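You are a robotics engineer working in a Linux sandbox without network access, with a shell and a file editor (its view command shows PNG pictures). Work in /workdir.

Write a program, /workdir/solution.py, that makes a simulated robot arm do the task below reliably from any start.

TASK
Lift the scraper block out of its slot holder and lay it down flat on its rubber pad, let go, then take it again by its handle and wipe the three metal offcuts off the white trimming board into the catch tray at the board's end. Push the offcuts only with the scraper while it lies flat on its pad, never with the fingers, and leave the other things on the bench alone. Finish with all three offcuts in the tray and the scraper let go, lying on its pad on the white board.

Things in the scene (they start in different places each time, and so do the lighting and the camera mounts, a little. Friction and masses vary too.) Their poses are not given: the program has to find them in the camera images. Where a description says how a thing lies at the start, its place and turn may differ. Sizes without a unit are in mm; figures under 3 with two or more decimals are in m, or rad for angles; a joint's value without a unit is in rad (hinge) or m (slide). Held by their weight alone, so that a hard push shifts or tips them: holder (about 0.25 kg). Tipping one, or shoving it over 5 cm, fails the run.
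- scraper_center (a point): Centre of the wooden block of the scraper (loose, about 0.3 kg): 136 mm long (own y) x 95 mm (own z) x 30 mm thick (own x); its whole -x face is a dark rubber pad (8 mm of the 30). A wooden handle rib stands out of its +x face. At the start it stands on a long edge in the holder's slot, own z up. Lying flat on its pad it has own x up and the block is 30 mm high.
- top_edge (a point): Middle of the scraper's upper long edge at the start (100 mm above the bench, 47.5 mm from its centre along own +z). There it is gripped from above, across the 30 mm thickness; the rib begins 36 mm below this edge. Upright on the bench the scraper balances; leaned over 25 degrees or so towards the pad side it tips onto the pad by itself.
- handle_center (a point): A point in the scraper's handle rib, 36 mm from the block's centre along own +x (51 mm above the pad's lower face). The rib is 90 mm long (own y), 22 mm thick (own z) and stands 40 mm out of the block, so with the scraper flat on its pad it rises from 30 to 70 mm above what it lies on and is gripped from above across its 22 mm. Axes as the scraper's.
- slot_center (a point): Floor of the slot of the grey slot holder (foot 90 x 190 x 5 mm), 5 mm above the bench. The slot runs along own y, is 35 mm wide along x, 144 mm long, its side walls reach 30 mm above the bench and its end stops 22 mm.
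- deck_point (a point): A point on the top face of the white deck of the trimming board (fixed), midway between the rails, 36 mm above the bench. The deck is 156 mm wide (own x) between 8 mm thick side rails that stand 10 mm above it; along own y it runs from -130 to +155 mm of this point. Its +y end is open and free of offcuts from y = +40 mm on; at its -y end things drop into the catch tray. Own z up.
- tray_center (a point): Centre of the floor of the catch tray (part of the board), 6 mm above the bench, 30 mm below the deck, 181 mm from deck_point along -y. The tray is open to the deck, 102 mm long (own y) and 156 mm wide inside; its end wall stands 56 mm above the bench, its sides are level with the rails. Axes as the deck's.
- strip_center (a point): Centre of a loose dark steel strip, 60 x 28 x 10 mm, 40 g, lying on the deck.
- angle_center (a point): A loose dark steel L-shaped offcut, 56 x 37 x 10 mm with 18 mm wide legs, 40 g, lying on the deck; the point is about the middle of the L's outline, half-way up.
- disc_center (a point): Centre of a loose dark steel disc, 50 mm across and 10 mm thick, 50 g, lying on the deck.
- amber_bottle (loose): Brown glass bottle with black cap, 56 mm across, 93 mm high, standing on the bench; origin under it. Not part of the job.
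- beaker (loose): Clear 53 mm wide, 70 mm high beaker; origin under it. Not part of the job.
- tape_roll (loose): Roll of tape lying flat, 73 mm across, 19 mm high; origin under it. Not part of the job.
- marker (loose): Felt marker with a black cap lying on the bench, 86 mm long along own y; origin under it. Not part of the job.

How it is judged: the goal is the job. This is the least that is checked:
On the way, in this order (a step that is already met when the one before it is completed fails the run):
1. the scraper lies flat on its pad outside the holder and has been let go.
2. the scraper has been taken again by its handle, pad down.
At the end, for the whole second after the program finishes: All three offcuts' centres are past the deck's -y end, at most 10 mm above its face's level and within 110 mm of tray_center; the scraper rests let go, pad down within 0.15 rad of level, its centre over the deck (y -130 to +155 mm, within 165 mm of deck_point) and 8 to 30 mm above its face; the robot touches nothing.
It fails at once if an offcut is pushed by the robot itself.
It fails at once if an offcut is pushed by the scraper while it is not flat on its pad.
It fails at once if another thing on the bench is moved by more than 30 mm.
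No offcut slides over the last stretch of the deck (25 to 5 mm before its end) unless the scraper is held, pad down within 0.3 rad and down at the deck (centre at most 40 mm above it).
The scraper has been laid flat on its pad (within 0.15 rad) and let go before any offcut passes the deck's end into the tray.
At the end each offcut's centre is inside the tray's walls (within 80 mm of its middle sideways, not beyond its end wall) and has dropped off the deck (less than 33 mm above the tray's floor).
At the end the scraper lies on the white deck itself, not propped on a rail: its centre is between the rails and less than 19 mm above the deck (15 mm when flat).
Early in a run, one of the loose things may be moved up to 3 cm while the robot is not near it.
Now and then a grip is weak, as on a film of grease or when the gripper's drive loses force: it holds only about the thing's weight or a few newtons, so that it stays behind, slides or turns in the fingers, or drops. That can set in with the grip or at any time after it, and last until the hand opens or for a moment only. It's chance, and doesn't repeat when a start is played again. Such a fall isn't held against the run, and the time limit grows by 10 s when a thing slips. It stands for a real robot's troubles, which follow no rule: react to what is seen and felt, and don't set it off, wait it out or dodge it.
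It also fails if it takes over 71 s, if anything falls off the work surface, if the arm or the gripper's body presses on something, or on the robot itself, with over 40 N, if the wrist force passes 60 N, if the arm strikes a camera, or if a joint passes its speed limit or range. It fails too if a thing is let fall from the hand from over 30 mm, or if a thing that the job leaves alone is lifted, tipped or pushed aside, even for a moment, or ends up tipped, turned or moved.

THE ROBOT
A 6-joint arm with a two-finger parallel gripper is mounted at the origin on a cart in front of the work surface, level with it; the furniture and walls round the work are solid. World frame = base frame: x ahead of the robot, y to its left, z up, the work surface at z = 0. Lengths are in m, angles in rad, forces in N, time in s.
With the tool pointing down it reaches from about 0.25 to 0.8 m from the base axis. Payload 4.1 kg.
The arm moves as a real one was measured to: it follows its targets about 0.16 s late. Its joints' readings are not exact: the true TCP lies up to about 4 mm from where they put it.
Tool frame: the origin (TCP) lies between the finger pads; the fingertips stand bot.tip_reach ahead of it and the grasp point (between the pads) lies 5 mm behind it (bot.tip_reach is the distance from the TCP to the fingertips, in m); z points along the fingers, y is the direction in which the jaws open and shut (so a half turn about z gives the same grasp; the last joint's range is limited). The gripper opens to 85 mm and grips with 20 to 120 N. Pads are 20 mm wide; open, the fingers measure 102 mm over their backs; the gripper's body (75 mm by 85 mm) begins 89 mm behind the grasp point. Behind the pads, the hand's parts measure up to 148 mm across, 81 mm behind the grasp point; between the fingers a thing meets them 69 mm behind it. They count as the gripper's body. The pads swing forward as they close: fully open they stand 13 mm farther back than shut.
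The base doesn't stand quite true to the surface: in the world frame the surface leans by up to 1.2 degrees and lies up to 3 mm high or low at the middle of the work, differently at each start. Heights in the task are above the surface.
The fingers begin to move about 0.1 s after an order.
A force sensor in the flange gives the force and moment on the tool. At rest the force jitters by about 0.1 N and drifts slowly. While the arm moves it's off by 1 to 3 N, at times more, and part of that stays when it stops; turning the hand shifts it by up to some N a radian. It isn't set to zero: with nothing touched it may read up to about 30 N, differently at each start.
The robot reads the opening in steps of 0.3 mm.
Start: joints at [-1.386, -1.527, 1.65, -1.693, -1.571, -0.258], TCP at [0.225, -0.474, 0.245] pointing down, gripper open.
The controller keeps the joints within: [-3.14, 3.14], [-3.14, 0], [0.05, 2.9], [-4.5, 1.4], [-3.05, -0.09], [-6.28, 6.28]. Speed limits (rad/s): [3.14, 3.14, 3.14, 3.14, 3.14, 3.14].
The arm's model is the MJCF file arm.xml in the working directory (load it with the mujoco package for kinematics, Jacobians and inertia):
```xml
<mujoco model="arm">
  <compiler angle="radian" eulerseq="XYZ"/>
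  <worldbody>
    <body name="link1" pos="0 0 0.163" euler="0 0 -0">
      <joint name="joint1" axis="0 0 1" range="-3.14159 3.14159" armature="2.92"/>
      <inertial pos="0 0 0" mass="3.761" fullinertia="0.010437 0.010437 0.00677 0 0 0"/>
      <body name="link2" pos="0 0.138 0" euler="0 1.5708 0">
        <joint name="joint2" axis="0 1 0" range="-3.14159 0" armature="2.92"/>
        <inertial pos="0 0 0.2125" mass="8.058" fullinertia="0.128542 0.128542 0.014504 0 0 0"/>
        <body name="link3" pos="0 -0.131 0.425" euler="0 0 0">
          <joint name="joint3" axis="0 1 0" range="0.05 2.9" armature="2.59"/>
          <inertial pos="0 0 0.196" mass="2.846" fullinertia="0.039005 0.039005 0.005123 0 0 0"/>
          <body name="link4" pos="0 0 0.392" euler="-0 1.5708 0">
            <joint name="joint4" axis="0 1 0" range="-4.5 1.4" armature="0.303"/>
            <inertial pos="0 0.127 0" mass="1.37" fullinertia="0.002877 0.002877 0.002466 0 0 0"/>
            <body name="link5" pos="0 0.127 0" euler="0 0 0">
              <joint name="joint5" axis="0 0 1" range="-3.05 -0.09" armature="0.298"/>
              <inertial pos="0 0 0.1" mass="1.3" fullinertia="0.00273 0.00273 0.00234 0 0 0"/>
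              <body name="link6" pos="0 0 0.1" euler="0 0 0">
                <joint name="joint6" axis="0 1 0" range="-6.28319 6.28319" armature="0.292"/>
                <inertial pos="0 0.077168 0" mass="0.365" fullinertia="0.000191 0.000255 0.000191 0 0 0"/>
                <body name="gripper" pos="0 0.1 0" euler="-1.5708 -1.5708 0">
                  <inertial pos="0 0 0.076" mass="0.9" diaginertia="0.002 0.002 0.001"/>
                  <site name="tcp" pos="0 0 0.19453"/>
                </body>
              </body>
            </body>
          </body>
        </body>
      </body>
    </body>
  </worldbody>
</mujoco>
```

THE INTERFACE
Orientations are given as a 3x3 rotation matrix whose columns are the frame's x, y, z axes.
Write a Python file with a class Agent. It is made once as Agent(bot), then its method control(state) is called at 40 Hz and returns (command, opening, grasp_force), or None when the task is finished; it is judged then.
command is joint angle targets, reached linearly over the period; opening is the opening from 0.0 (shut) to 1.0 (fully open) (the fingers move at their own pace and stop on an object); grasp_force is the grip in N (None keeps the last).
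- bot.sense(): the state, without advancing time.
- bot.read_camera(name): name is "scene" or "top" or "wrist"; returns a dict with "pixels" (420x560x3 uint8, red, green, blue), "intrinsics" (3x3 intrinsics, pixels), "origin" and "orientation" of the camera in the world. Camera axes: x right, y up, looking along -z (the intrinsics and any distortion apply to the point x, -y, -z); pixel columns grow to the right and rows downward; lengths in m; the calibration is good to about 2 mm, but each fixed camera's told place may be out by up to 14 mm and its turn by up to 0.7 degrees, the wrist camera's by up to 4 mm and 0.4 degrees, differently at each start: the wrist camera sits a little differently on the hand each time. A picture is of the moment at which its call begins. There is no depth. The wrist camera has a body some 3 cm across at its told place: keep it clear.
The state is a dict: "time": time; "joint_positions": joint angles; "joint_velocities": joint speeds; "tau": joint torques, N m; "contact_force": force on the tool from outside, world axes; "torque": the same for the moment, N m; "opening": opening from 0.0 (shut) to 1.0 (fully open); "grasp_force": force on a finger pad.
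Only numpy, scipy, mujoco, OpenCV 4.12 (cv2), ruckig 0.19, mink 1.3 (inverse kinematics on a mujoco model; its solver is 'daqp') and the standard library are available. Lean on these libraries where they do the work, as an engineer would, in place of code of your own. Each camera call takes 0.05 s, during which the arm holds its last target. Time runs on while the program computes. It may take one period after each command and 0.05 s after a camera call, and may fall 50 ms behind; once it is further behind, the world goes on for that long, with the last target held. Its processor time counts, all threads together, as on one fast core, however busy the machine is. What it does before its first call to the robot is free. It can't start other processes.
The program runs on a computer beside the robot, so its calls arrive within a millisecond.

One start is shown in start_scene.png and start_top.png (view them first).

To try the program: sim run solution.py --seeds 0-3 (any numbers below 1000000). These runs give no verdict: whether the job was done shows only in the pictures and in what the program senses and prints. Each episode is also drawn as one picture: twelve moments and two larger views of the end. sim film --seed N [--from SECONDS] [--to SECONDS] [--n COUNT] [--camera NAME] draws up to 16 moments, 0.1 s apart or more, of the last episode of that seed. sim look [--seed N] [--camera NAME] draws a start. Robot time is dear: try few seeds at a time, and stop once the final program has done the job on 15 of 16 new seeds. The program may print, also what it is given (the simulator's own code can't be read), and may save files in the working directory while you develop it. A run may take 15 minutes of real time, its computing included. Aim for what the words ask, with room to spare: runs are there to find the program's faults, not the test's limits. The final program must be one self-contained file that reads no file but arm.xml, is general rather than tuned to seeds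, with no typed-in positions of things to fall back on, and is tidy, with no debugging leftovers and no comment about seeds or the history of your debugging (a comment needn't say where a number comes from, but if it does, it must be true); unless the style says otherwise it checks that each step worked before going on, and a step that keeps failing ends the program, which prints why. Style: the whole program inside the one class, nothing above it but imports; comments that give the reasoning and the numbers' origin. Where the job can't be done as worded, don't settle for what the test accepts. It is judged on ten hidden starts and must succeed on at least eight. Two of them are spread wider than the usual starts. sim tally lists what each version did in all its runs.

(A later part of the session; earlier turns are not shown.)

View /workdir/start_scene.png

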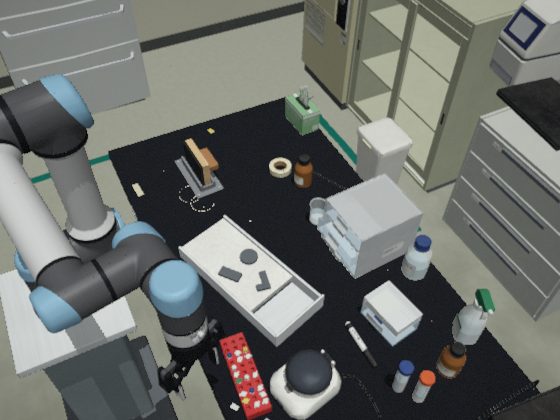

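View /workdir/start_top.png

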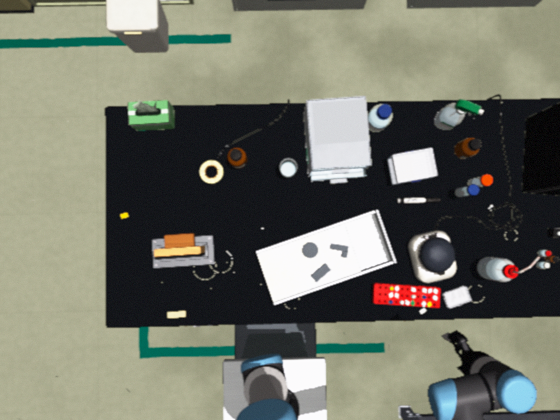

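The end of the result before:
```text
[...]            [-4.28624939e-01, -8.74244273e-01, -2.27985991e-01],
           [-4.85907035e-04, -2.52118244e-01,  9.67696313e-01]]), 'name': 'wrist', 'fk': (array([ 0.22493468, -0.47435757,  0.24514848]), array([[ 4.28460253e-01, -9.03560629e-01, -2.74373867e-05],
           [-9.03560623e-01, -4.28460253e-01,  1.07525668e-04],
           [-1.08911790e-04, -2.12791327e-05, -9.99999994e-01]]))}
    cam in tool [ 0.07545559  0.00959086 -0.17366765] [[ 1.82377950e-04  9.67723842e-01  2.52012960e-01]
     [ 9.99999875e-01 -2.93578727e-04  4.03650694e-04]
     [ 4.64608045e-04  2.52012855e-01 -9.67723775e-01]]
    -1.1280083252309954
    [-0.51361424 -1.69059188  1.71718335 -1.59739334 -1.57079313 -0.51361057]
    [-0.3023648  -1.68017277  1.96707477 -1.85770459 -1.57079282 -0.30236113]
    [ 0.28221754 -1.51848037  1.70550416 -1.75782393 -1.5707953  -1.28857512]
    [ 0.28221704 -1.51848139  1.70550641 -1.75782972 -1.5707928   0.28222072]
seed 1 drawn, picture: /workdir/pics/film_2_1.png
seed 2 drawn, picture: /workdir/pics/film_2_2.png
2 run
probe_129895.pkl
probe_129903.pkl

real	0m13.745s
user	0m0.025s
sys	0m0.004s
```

```bash
cd /workdir; python -c "
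import cv2,numpy as np,pickle,glob
rows=[]
for f in sorted(glob.glob('d/probe*')):
    o,l=pickle.load(open(f,'rb'))
    rows.append(np.vstack([np.hstack([c['pixels'] for c in o[3:6]]),np.hstack([c['pixels'] for c in o[6:9]])]))
    print(np.array([s['contact_force'] for s,q in l])[::20].round(1))
cv2.imwrite('m.png',np.vstack(rows)[...,::-1])"
```

View /workdir/m.png

View /workdir/pics/film_2_1.png

```text
[[ -0.3  -2.4 -10.3]
 [ -2.6  -2.2 -10.2]
 [  0.1  -3.4  -7.8]
 [ -0.4  -0.5 -10.3]
 [ -0.3  -2.  -10.6]
 [ -0.7  -2.4  -9.3]
 [ -1.   -2.   -9.8]
 [ -0.4  -1.7 -10. ]
 [ -0.4  -1.7  -9.6]
 [ -0.2  -2.2 -10.5]
 [  0.5  -0.2 -10.3]
 [ -1.9  -1.2 -10.5]
 [ -1.8  -1.3 -10.5]
 [ -0.4  -0.8 -10.7]
 [ -0.3  -1.4  -9.5]
 [ -0.9  -1.3 -10.3]]
[[ 0.9 -7.1 -3.1]
 [ 0.4 -7.2 -4.7]
 [ 0.7 -6.5 -5.9]
 [ 1.7 -1.2 -3.4]
 [ 2.3 -3.5 -2.9]
 [ 2.2 -4.1 -2.1]
 [ 3.8 -3.4 -3.9]
 [ 2.2 -3.5 -4.4]
 [ 2.1 -3.2 -3.1]
 [ 2.8 -3.6 -2.2]
 [ 0.8  0.1 -5.8]
 [-1.1  1.4 -3.6]
 [-2.  -0.6 -3. ]
 [-1.3 -0.2 -4.4]
 [ 1.  -2.9 -4.2]
 [ 1.9 -3.6 -2. ]]
```

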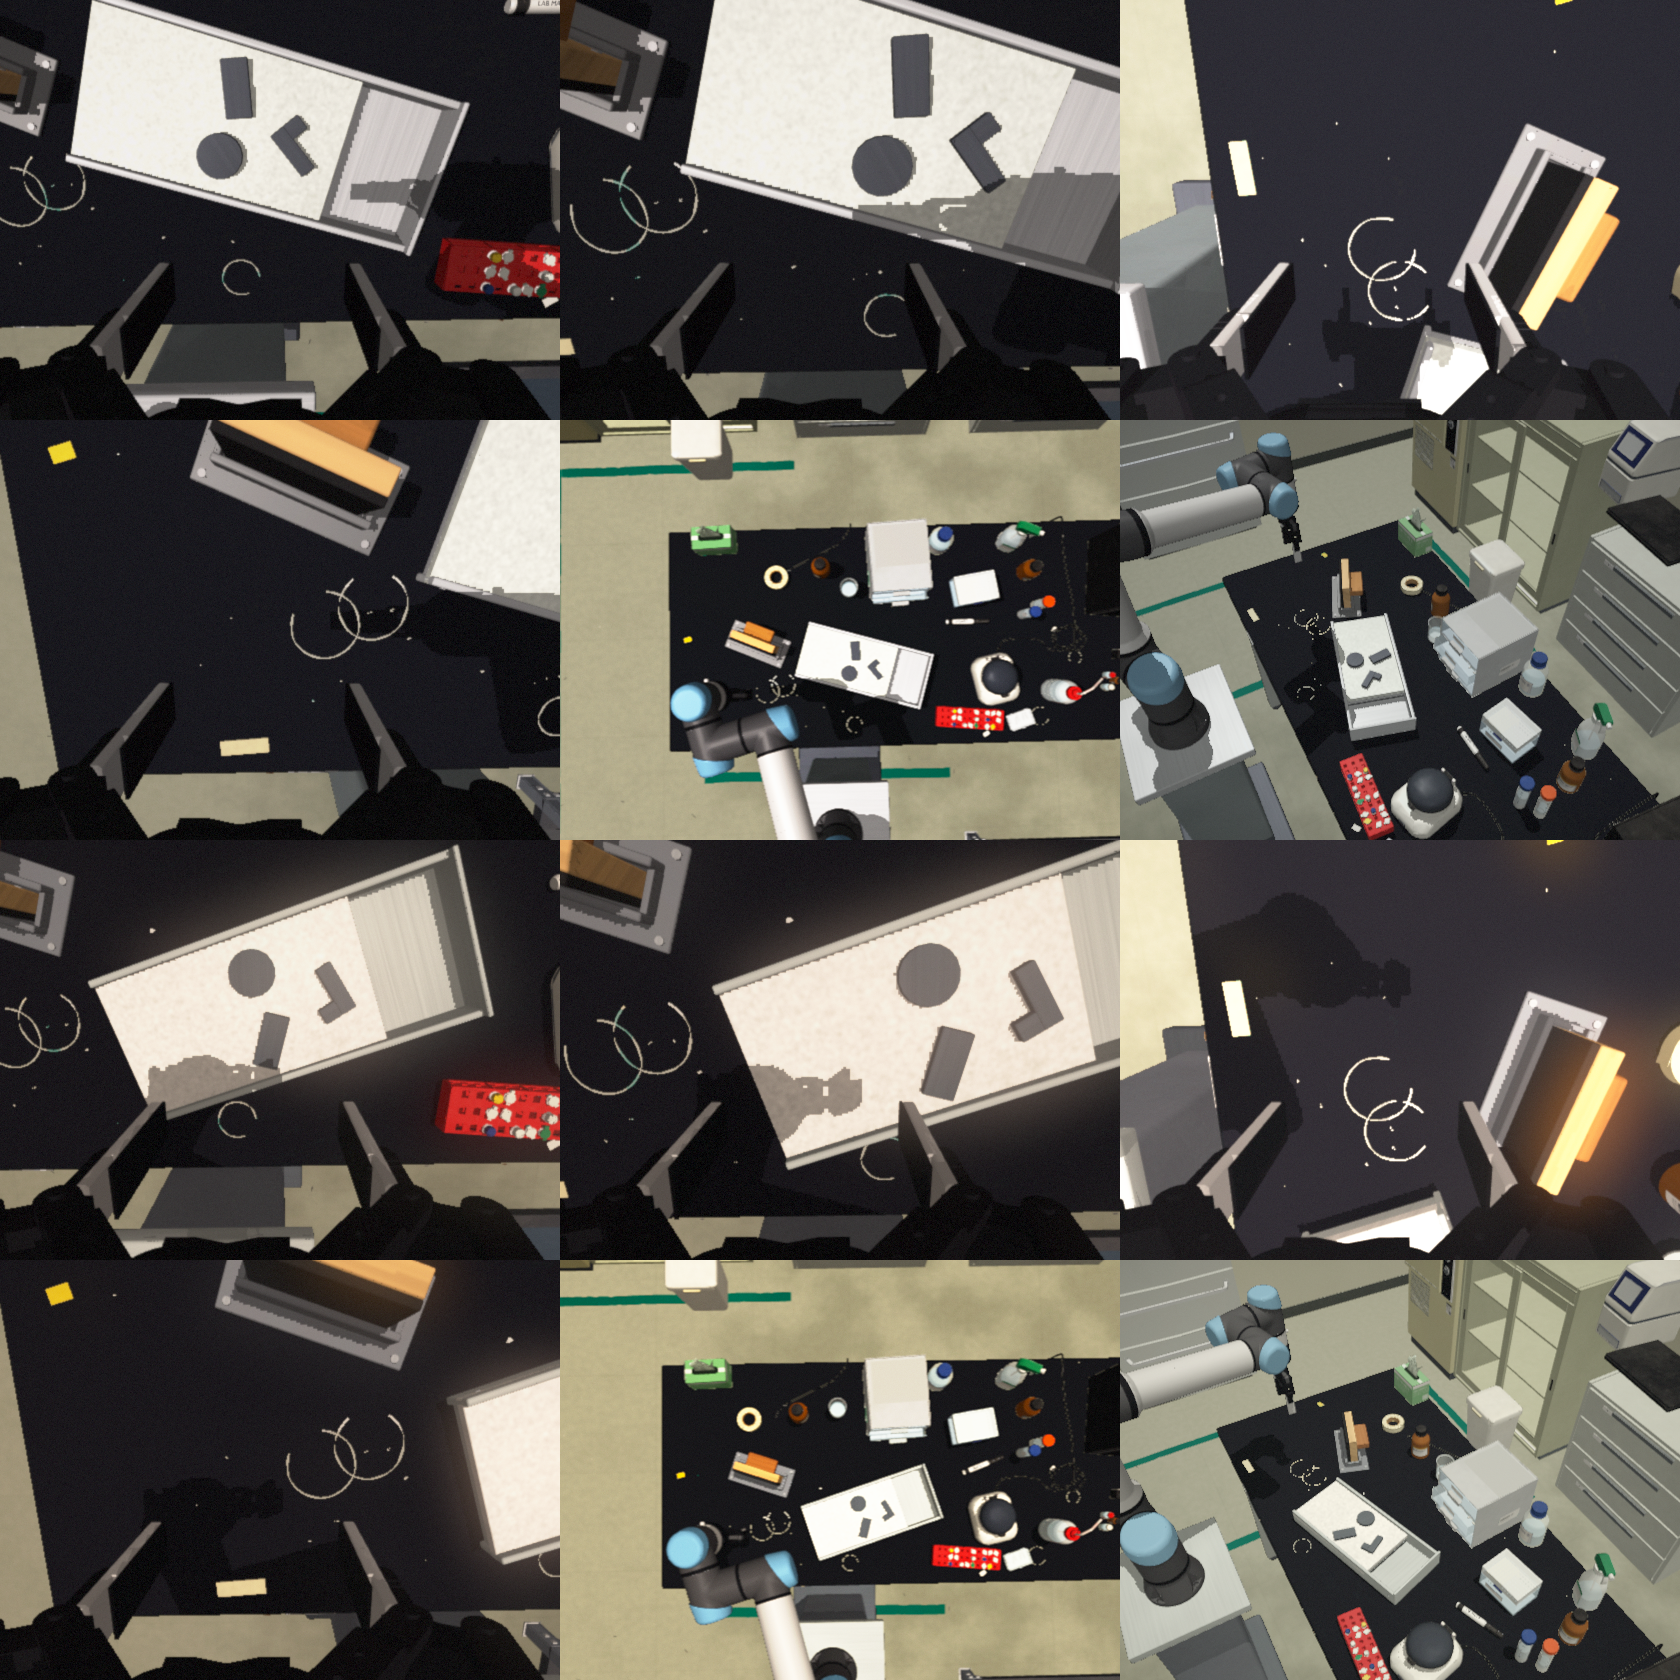

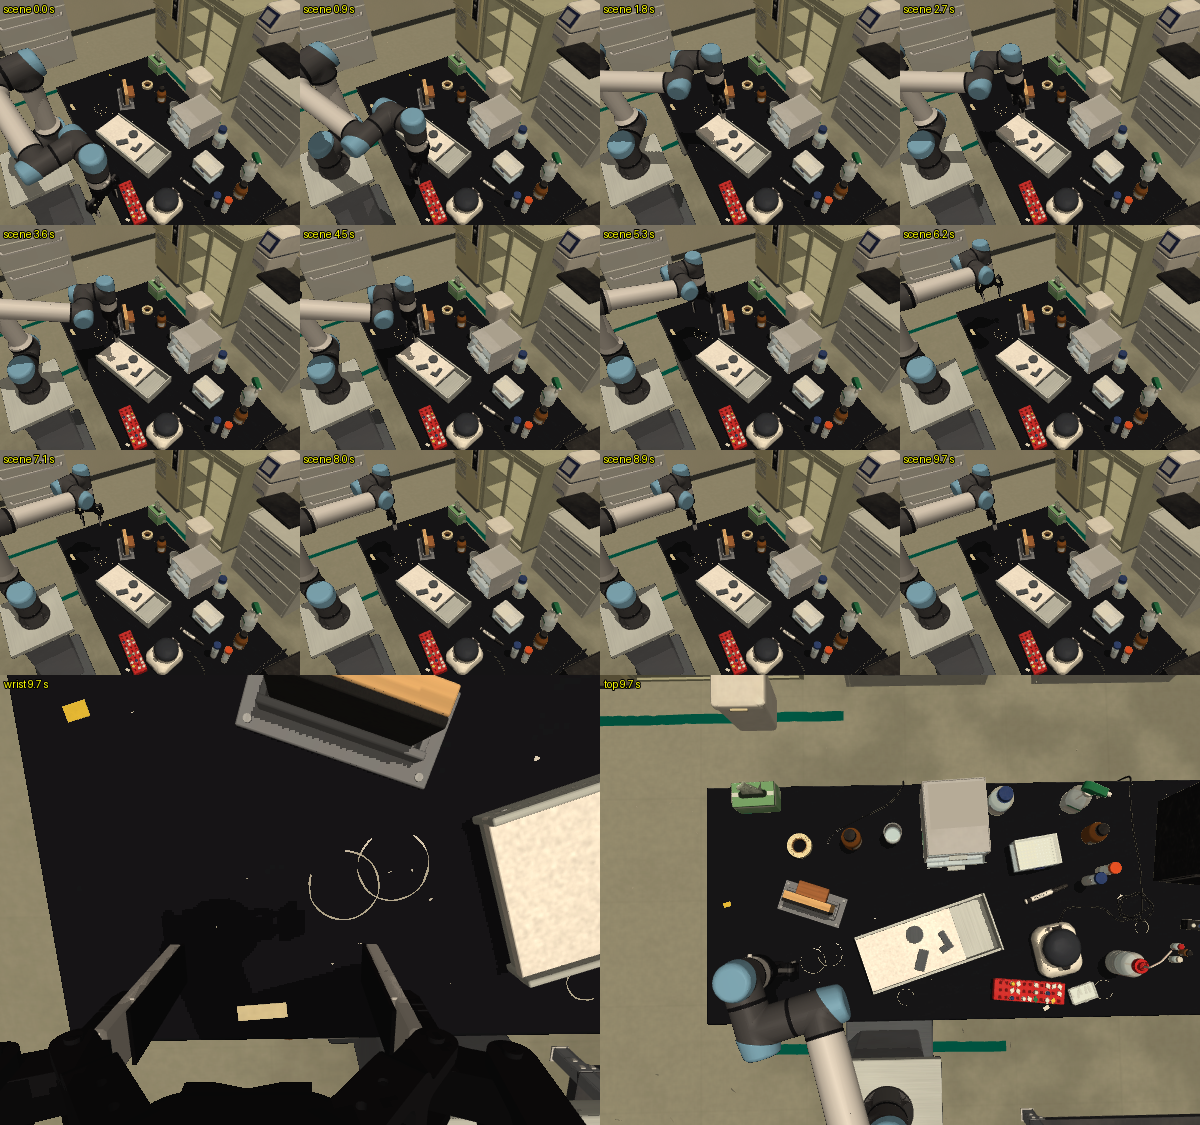

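```bash
cd /workdir; python -c "
import cv2,numpy as np,pickle,glob
fs=sorted(glob.glob('d/probe*'))
o,l=pickle.load(open(fs[0],'rb'));o2,l2=pickle.load(open(fs[1],'rb'))
z=lambda im,x,y,w,h:cv2.resize(im[y:y+h,x:x+w],(800,600),interpolation=cv2.INTER_NEAREST)
a=np.hstack([z(o[5]['pixels'],280,110,280,210),z(o2[5]['pixels'],280,130,280,210)])
b=np.hstack([z(o[3]['pixels'],260,70,240,180),z(o[3]['pixels'],0,0,240,180)])
c=np.hstack([z(o[0]['pixels'],140,130,160,120),z(o[1]['pixels'],160,120,160,120)])
cv2.imwrite('m.png',np.vstack([a,b,c])[...,::-1])
q=np.array([s['joint_positions'] for s,_ in l]);u=np.array([q for _,q in l]);t=np.array([s['time'] for s,_ in l])
print(np.c_[t,u[:,0],q[:,0],u[:,0]-q[:,0]][:85:2].round(4))
"
```

View /workdir/m.png

```text
[[ 0.0000e+00 -1.3861e+00 -1.3861e+00  0.0000e+00]
 [ 2.0000e-01 -1.3853e+00 -1.3861e+00  8.0000e-04]
 [ 2.5000e-01 -1.3824e+00 -1.3860e+00  3.6000e-03]
 [ 3.0000e-01 -1.3765e+00 -1.3857e+00  9.2000e-03]
 [ 3.5000e-01 -1.3667e+00 -1.3844e+00  1.7700e-02]
 [ 4.0000e-01 -1.3524e+00 -1.3814e+00  2.8900e-02]
 [ 4.5000e-01 -1.3334e+00 -1.3757e+00  4.2300e-02]
 [ 5.0000e-01 -1.3096e+00 -1.3668e+00  5.7200e-02]
 [ 5.5000e-01 -1.2808e+00 -1.3539e+00  7.3000e-02]
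 [ 6.0000e-01 -1.2474e+00 -1.3366e+00  8.9200e-02]
 [ 6.5000e-01 -1.2097e+00 -1.3148e+00  1.0510e-01]
 [ 7.0000e-01 -1.1681e+00 -1.2883e+00  1.2020e-01]
 [ 7.5000e-01 -1.1232e+00 -1.2573e+00  1.3410e-01]
 [ 8.0000e-01 -1.0756e+00 -1.2220e+00  1.4640e-01]
 [ 8.5000e-01 -1.0261e+00 -1.1828e+00  1.5670e-01]
 [ 9.0000e-01 -9.7540e-01 -1.1401e+00  1.6470e-01]
 [ 9.5000e-01 -9.2430e-01 -1.0947e+00  1.7030e-01]
 [ 1.0000e+00 -8.7360e-01 -1.0470e+00  1.7340e-01]
 [ 1.0500e+00 -8.2410e-01 -9.9780e-01  1.7370e-01]
 [ 1.1000e+00 -7.7660e-01 -9.4800e-01  1.7140e-01]
 [ 1.1500e+00 -7.3160e-01 -8.9820e-01  1.6650e-01]
 [ 1.2000e+00 -6.9000e-01 -8.4920e-01  1.5910e-01]
 [ 1.2500e+00 -6.5230e-01 -8.0170e-01  1.4940e-01]
 [ 1.3000e+00 -6.1890e-01 -7.5650e-01  1.3760e-01]
 [ 1.3500e+00 -5.9020e-01 -7.1420e-01  1.2400e-01]
 [ 1.4000e+00 -5.6630e-01 -6.7540e-01  1.0910e-01]
 [ 1.4500e+00 -5.4730e-01 -6.4060e-01  9.3300e-02]
 [ 1.5000e+00 -5.3300e-01 -6.1010e-01  7.7100e-02]
 [ 1.5500e+00 -5.2320e-01 -5.8420e-01  6.1000e-02]
 [ 1.6000e+00 -5.1730e-01 -5.6300e-01  4.5700e-02]
 [ 1.6500e+00 -5.1450e-01 -5.4630e-01  3.1900e-02]
 [ 1.7000e+00 -5.1360e-01 -5.3400e-01  2.0400e-02]
 [ 1.7500e+00 -5.1360e-01 -5.2550e-01  1.1900e-02]
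 [ 1.8000e+00 -5.1360e-01 -5.2020e-01  6.6000e-03]
 [ 1.8500e+00 -5.1360e-01 -5.1720e-01  3.5000e-03]
 [ 1.9000e+00 -5.1360e-01 -5.1550e-01  1.9000e-03]
 [ 1.9500e+00 -5.1360e-01 -5.1460e-01  1.0000e-03]
 [ 2.0000e+00 -5.1360e-01 -5.1410e-01  5.0000e-04]
 [ 2.0500e+00 -5.1360e-01 -5.1390e-01  3.0000e-04]
 [ 2.1000e+00 -5.1360e-01 -5.1380e-01  1.0000e-04]
 [ 2.1500e+00 -5.1360e-01 -5.1370e-01  1.0000e-04]
 [ 2.2500e+00 -5.1340e-01 -5.1360e-01  2.0000e-04]
 [ 2.3000e+00 -5.1270e-01 -5.1360e-01  9.0000e-04]]
```

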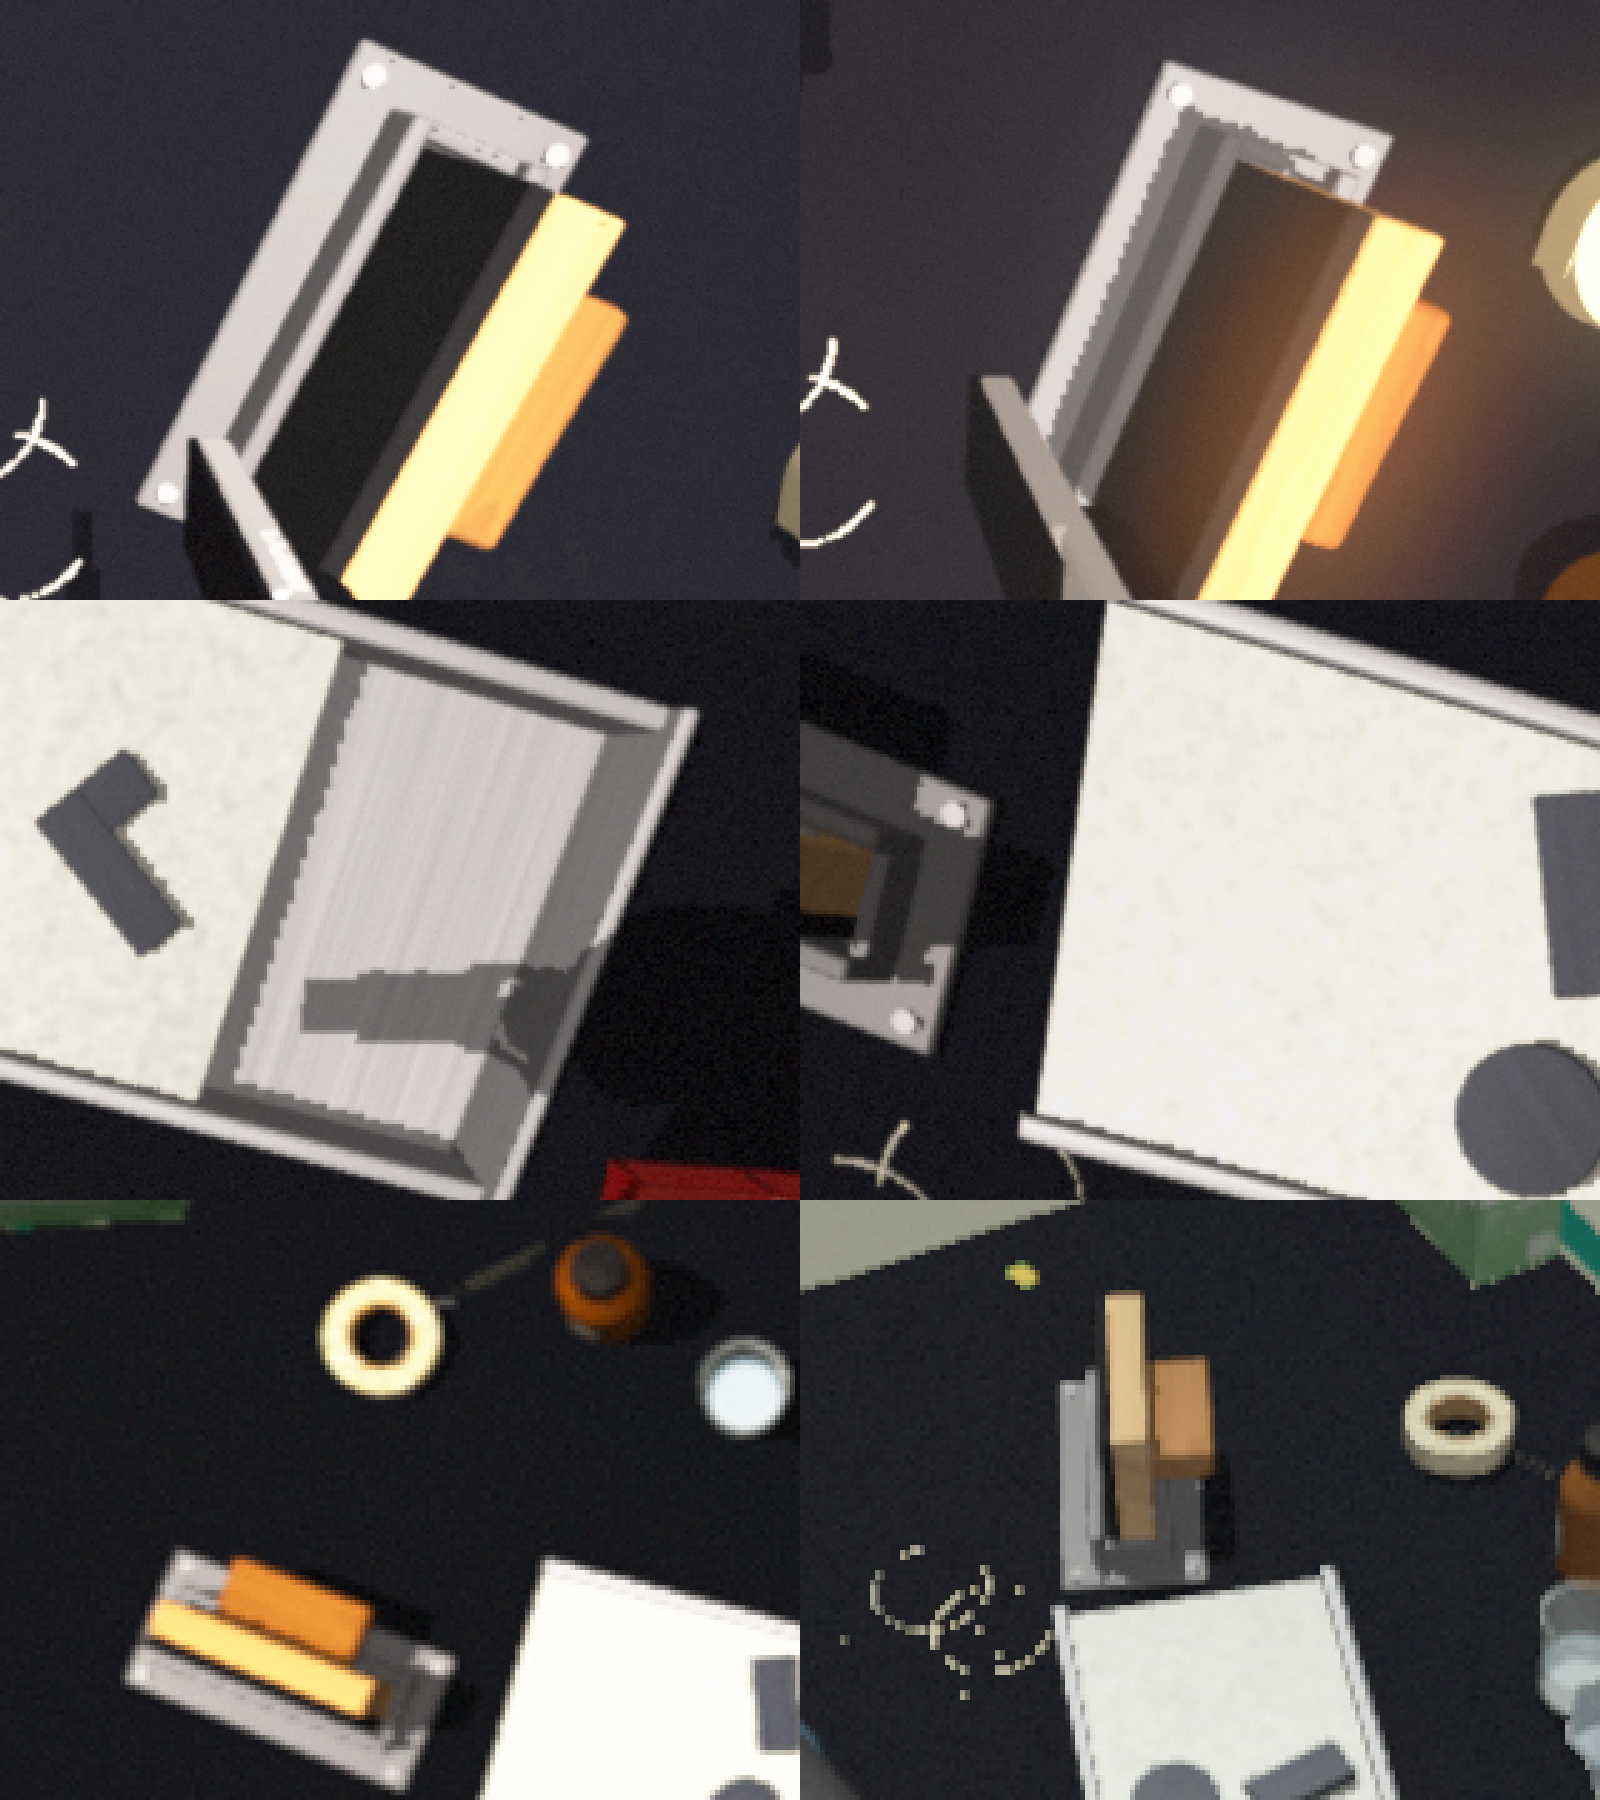

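```bash
cd /workdir; cat > vis.py <<'E'
import itertools, cv2, numpy as np
from scipy.ndimage import gaussian_filter1d
from scipy.optimize import least_squares
from scipy.spatial.transform import Rotation
class V:
    SCRAPER = np.array([[[-15,-68,-47.5],[-7,68,47.5]],[[-7,-68,-47.5],[15,68,47.5]],[[15,-45,-11],[55,45,11]]])/1e3
    BOARD = np.array([[[-78,-130,-36],[78,155,0]],[[78,-232,-36],[86,155,10]],[[-86,-232,-36],[-78,155,10]],[[-86,-240,-36],[86,-232,20]]])/1e3
    def __init__(s): s.rng=np.random.default_rng(0)
    @staticmethod
    def pose(p=(0,0,0),R=np.eye(3)):
        T=np.eye(4);T[:3,:3]=R;T[:3,3]=p;return T
    @staticmethod
    def rot(v): return cv2.Rodrigues(np.array(v,float))[0]
    @staticmethod
    def apply(T,p): return p@T[:3,:3].T+T[:3,3]
    def view(s,c):
        R=np.diag([1,-1,-1])@c['orientation'].T
        return dict(rgb=c['pixels'],img=c['pixels'].astype(np.float32),eye=c['origin'].copy(),KR=c['intrinsics']@R,hand=None)
    @staticmethod
    def project(v,p):
        h=(p-v['eye'])@v['KR'].T
        return h[...,:2]/np.maximum(h[...,2:],1e-3)
    @staticmethod
    def edges(boxes,step):
        P,D=[],[]
        for b in boxes:
            for a in range(3):
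                n=max(2,int((b[1,a]-b[0,a])/step))
                ax=[b[:,k] for k in range(3)]; ax[a]=b[0,a]+(np.arange(n)+.5)/n*(b[1,a]-b[0,a])
                pts=list(itertools.product(*ax)); P+=pts; D+=[np.eye(3)[a]]*len(pts)
        return dict(boxes=boxes,points=np.array(P),along=np.array(D))
    def hidden(s,pts,eye,T,boxes):
        inv=np.linalg.inv(T); p=s.apply(inv,pts)[:,None]; ray=s.apply(inv,eye)-p+1e-12
        a=(boxes[:,0]+2e-4-p)/ray; b=(boxes[:,1]-2e-4-p)/ray
        return (np.maximum(np.minimum(a,b).max(2),0)<np.minimum(np.maximum(a,b).min(2),1)).any(1)
    def profiles(s,m,T,views,reach,covers):
        Js,Gs=[],[]
        off=np.arange(-reach-1,reach+2)
        for v in views:
            p=s.apply(T,m['points']); uv=s.project(v,p)
            ok=((uv>4)&(uv<(555,415))).all(1)
            for Tc,b in [(T,m['boxes'])]+covers+(v['hand'] or []): ok&=~s.hidden(p,v['eye'],Tc,b)
            if ok.sum()<3: continue
            p,uv=p[ok],uv[ok]
            depth=(p-v['eye'])@v['KR'][2]
            A=(v['KR'][:2]-uv[:,:,None]*v['KR'][2])/depth[:,None,None]
            t=np.einsum('nij,nj->ni',A,m['along'][ok]@T[:3,:3].T); t/=np.linalg.norm(t,axis=1,keepdims=True)+1e-9
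            n=t[:,::-1]*(1,-1); g=np.einsum('ni,nij->nj',n,A)
            Js.append(np.c_[g,np.cross(p-T[:3,3],g)])
            line=uv[:,None]+off[:,None]*n[:,None]
            col=sum(cv2.remap(v['img'],(line+k*t[:,None]).astype(np.float32),None,cv2.INTER_LINEAR,borderMode=cv2.BORDER_REPLICATE) for k in(-1.5,0,1.5))/3
            Gs.append(np.linalg.norm(col[:,2:]-col[:,:-2],axis=2))
            v['dbg']=uv
        if not Js: return np.zeros((0,6)),np.zeros((0,2*reach+1))
        return np.vstack(Js),np.vstack(Gs)
    def nudged(s,T,d): return s.pose(T[:3,3]+d[:3],s.rot(d[3:])@T[:3,:3])
    def fit(s,m,T0,views,search,prior,covers=[]):
        T=T0; search=np.array(search); prior=np.array(prior)
        for shrink in (1,.45,.2):
            J,G=s.profiles(m,T,views,40,covers)
            if len(J)<12: return T0,0.
            D=s.rng.uniform(-1,1,(2000,6))*search*shrink; D[0]=0
            sh=(D@J.T).astype(np.float32)
            G=gaussian_filter1d(G**2/(G**2+40**2),max(.7,sh.std()/6),axis=1)
            idx=np.clip(sh+40.5,0,80).astype(np.intp)+81*np.arange(len(J))
            T=s.nudged(T,D[G.ravel()[idx].sum(1).argmax()])
        for reach in (5,4,3,3):
            J,G=s.profiles(m,T,views,reach,covers)
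            if len(J)<12: return T0,0.
            mid=G[:,1:-1]; off=np.arange(1-reach,reach)
            w=(mid>=G[:,2:])*(mid>G[:,:-2])*(mid>12)*mid**2/(mid**2+40**2)
            k=(w*np.exp(-2*(off/reach)**2)).argmax(1); i=np.arange(len(k)); w=w[i,k]
            a,b,c=G[i,k],G[i,k+1],G[i,k+2]
            r=np.where(w>0,off[k]+.5*(a-c)/np.minimum(a-2*b+c,-1e-6),0)
            e=np.r_[T[:3,3]-T0[:3,3],cv2.Rodrigues(T[:3,:3]@T0[:3,:3].T)[0].ravel()]
            d=np.zeros(6)
            for sc in (2,1,.7,.7):
                u=.3*w/(1+((r-J@d)/sc)**2)
                d=np.linalg.solve(J.T@(J*u[:,None])+np.diag(prior**-2.),J.T@(u*r)-e/prior**2)
            T=s.nudged(T,d)
        return T,float(np.mean(w*np.exp(-.5*(r-J@d)**2)))
    # grid
    CELL=.005; X0=np.array([.1,-.7]); SHAPE=(190,300)
    def plan_view(s,v,img,z,border=0):
        H=v['KR']@np.array([[0,s.CELL,s.X0[0]-v['eye'][0]],[s.CELL,0,s.X0[1]-v['eye'][1]],[0,0,z-v['eye'][2]]])
        return cv2.warpPerspective(img,H,s.SHAPE[::-1],flags=cv2.INTER_LINEAR|cv2.WARP_INVERSE_MAP,borderValue=border)
    def spot_board(s,top):
        g=s.plan_view(top,top['img'].min(2),.04)
        best=(-1e9,)
        a=(np.indices((101,101))-50).transpose(1,2,0)*s.CELL
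        for yaw in np.radians(np.arange(-90,90,4)):
            u=np.abs(a@s.rot([0,0,yaw])[:2,:2]); out=(u-(.086,.1975)).max(2)
            ins,ring=out<0,(out>0)&(out<.02)
            sc=cv2.filter2D(g,-1,(ins/ins.sum()-ring/ring.sum()).astype(np.float32))
            if sc.max()>best[0]: best=(sc.max(),yaw,np.unravel_index(sc.argmax(),sc.shape))
        R=s.rot([0,0,best[1]]); print('board',best)
        return s.pose(np.r_[s.X0+s.CELL*np.array(best[2]),.036]+R@[0,.0425,0],R)
    def draw(s,m,T,v,covers=[],z=3):
        v['dbg']=np.zeros((0,2)); s.profiles(m,T,[v],2,covers); im=cv2.resize(v['rgb'],None,fx=z,fy=z,interpolation=cv2.INTER_CUBIC)
        for u in v['dbg']: cv2.circle(im,tuple(np.round((u+.5)*z-.5).astype(int)),1,(0,255,0),-1)
        return im
def show(T): return np.r_[T[:3,3]*1e3,Rotation.from_matrix(T[:3,:3]).as_euler('xyz',degrees=True)].round(2)
if __name__=='__main__':
    import pickle,glob,time
    np.set_printoptions(suppress=True); s=V(); B=s.edges(s.BOARD,.012); ims=[]
    for f in sorted(glob.glob('d/probe*')):
        o,l=pickle.load(open(f,'rb')); vs=[s.view(c) for c in o]
        t=time.time(); T=s.spot_board(vs[0]); print(time.time()-t,show(T))
        T,q=s.fit(B,T,[vs[0]],[.01,.01,0,0,0,.05],[.02,.02,.001,.001,.001,.1]); print(show(T),q)
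        for w in ([3],[4],[3,4],[3,4,6]):
            t=time.time();T2,q=s.fit(B,T,[vs[i] for i in w],[.03,.03,0,0,0,.04],[.03,.03,.005,.015,.015,.1]); print(w,show(T2),q,time.time()-t)
            if w==[3]: ims.append(s.draw(B,T2,vs[3])[:900])
        Tf=T@s.pose([0,-.085,0],s.rot([0,0,np.pi])); print('flip',s.fit(B,Tf,[vs[3]],[.03,.03,0,0,0,.04],[.03,.03,.005,.015,.015,.1])[1])
    cv2.imwrite('m.png',np.vstack(ims)[...,::-1])
E
python vis.py
```

View /workdir/m.png

```text
board (np.float32(181.79451), np.float64(-0.3141592653589793), (np.int64(85), np.int64(122)))
0.14087581634521484 [538.13 -49.58  36.     0.     0.   -18.  ]
[537.02 -49.77  36.17  -0.    -0.   -16.62] 0.6069807060695352
[3] [523.66 -52.14  33.86   0.18  -0.47 -15.58] 0.7409988742836908 0.019347667694091797
[4] [524.68 -51.75  34.01   0.31  -0.24 -15.58] 0.6625204471461488 0.018144607543945312
[3, 4] [524.2  -52.13  34.22   0.29  -0.46 -15.62] 0.6754690189801933 0.04641318321228027
[3, 4, 6] [524.25 -52.09  34.21   0.25  -0.37 -15.63] 0.6172729784962859 0.04347062110900879
flip 0.5541676364874747
board (np.float32(186.17996), np.float64(0.3141592653589793), (np.int64(75), np.int64(118)))
0.12758851051330566 [461.87 -69.58  36.     0.     0.    18.  ]
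[464.03 -67.58  35.99   0.     0.    18.  ] 0.6529125636692602
[3] [472.28 -82.39  37.88   0.03   0.63  19.02] 0.6075916248846699 0.022179841995239258
[4] [473.85 -82.88  38.25   0.2    0.59  19.01] 0.7713869454733712 0.01656055450439453
[3, 4] [473.46 -82.72  38.26   0.05   0.69  18.89] 0.6046279824195668 0.03236222267150879
[3, 4, 6] [473.72 -83.27  38.67   0.53   0.51  18.84] 0.5396969696297516 0.04656410217285156
flip 0.520985369552926
```

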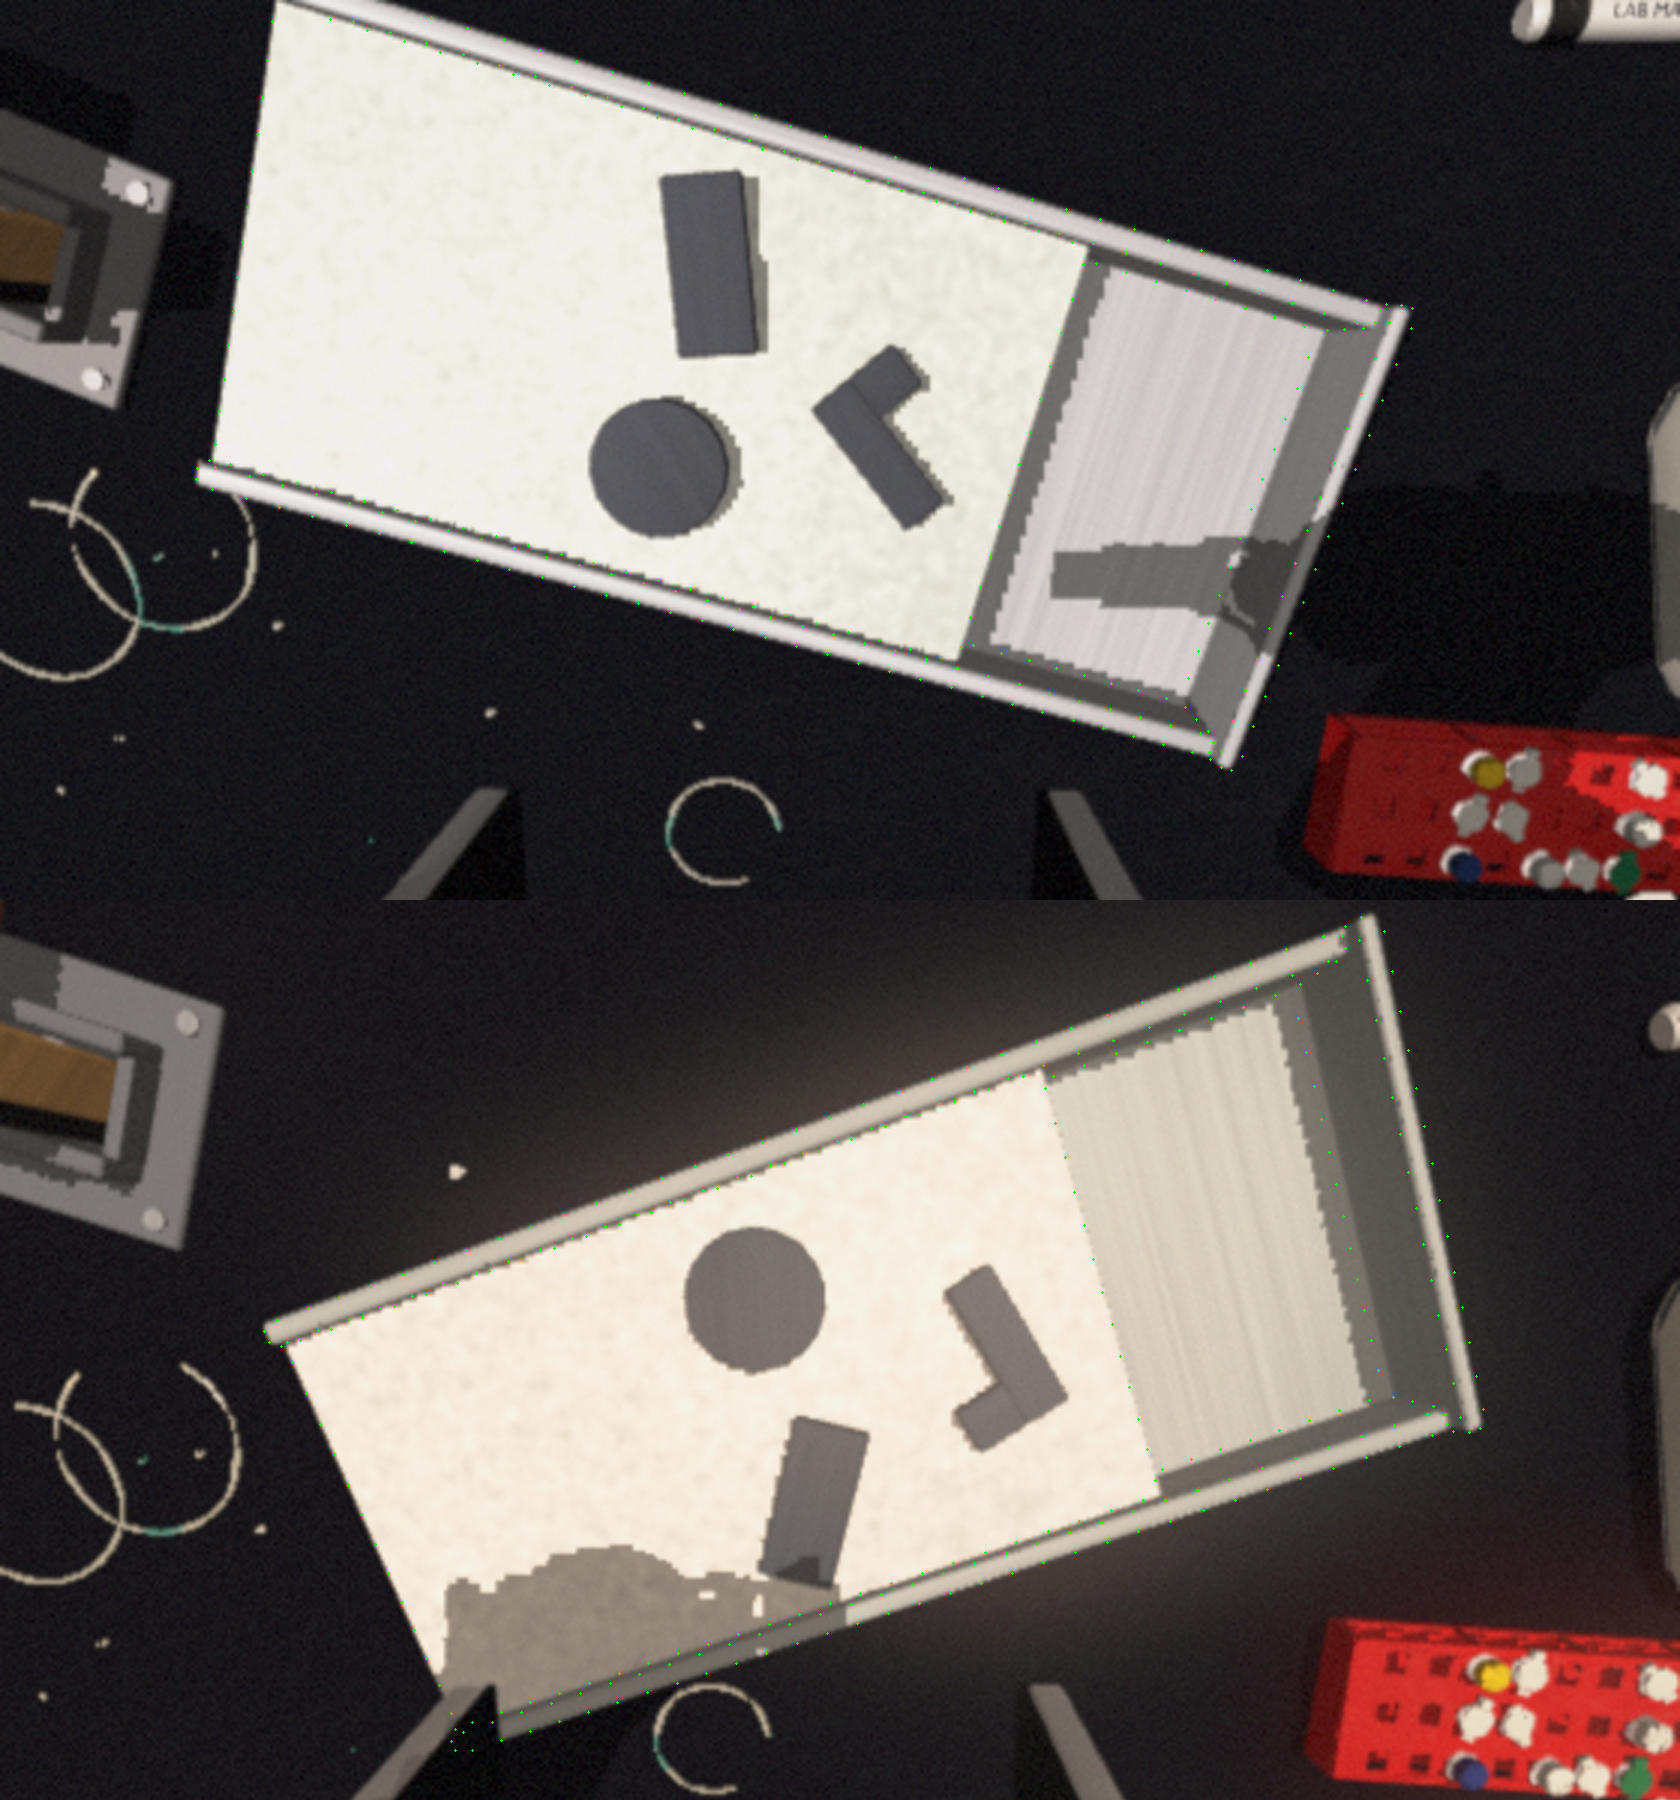

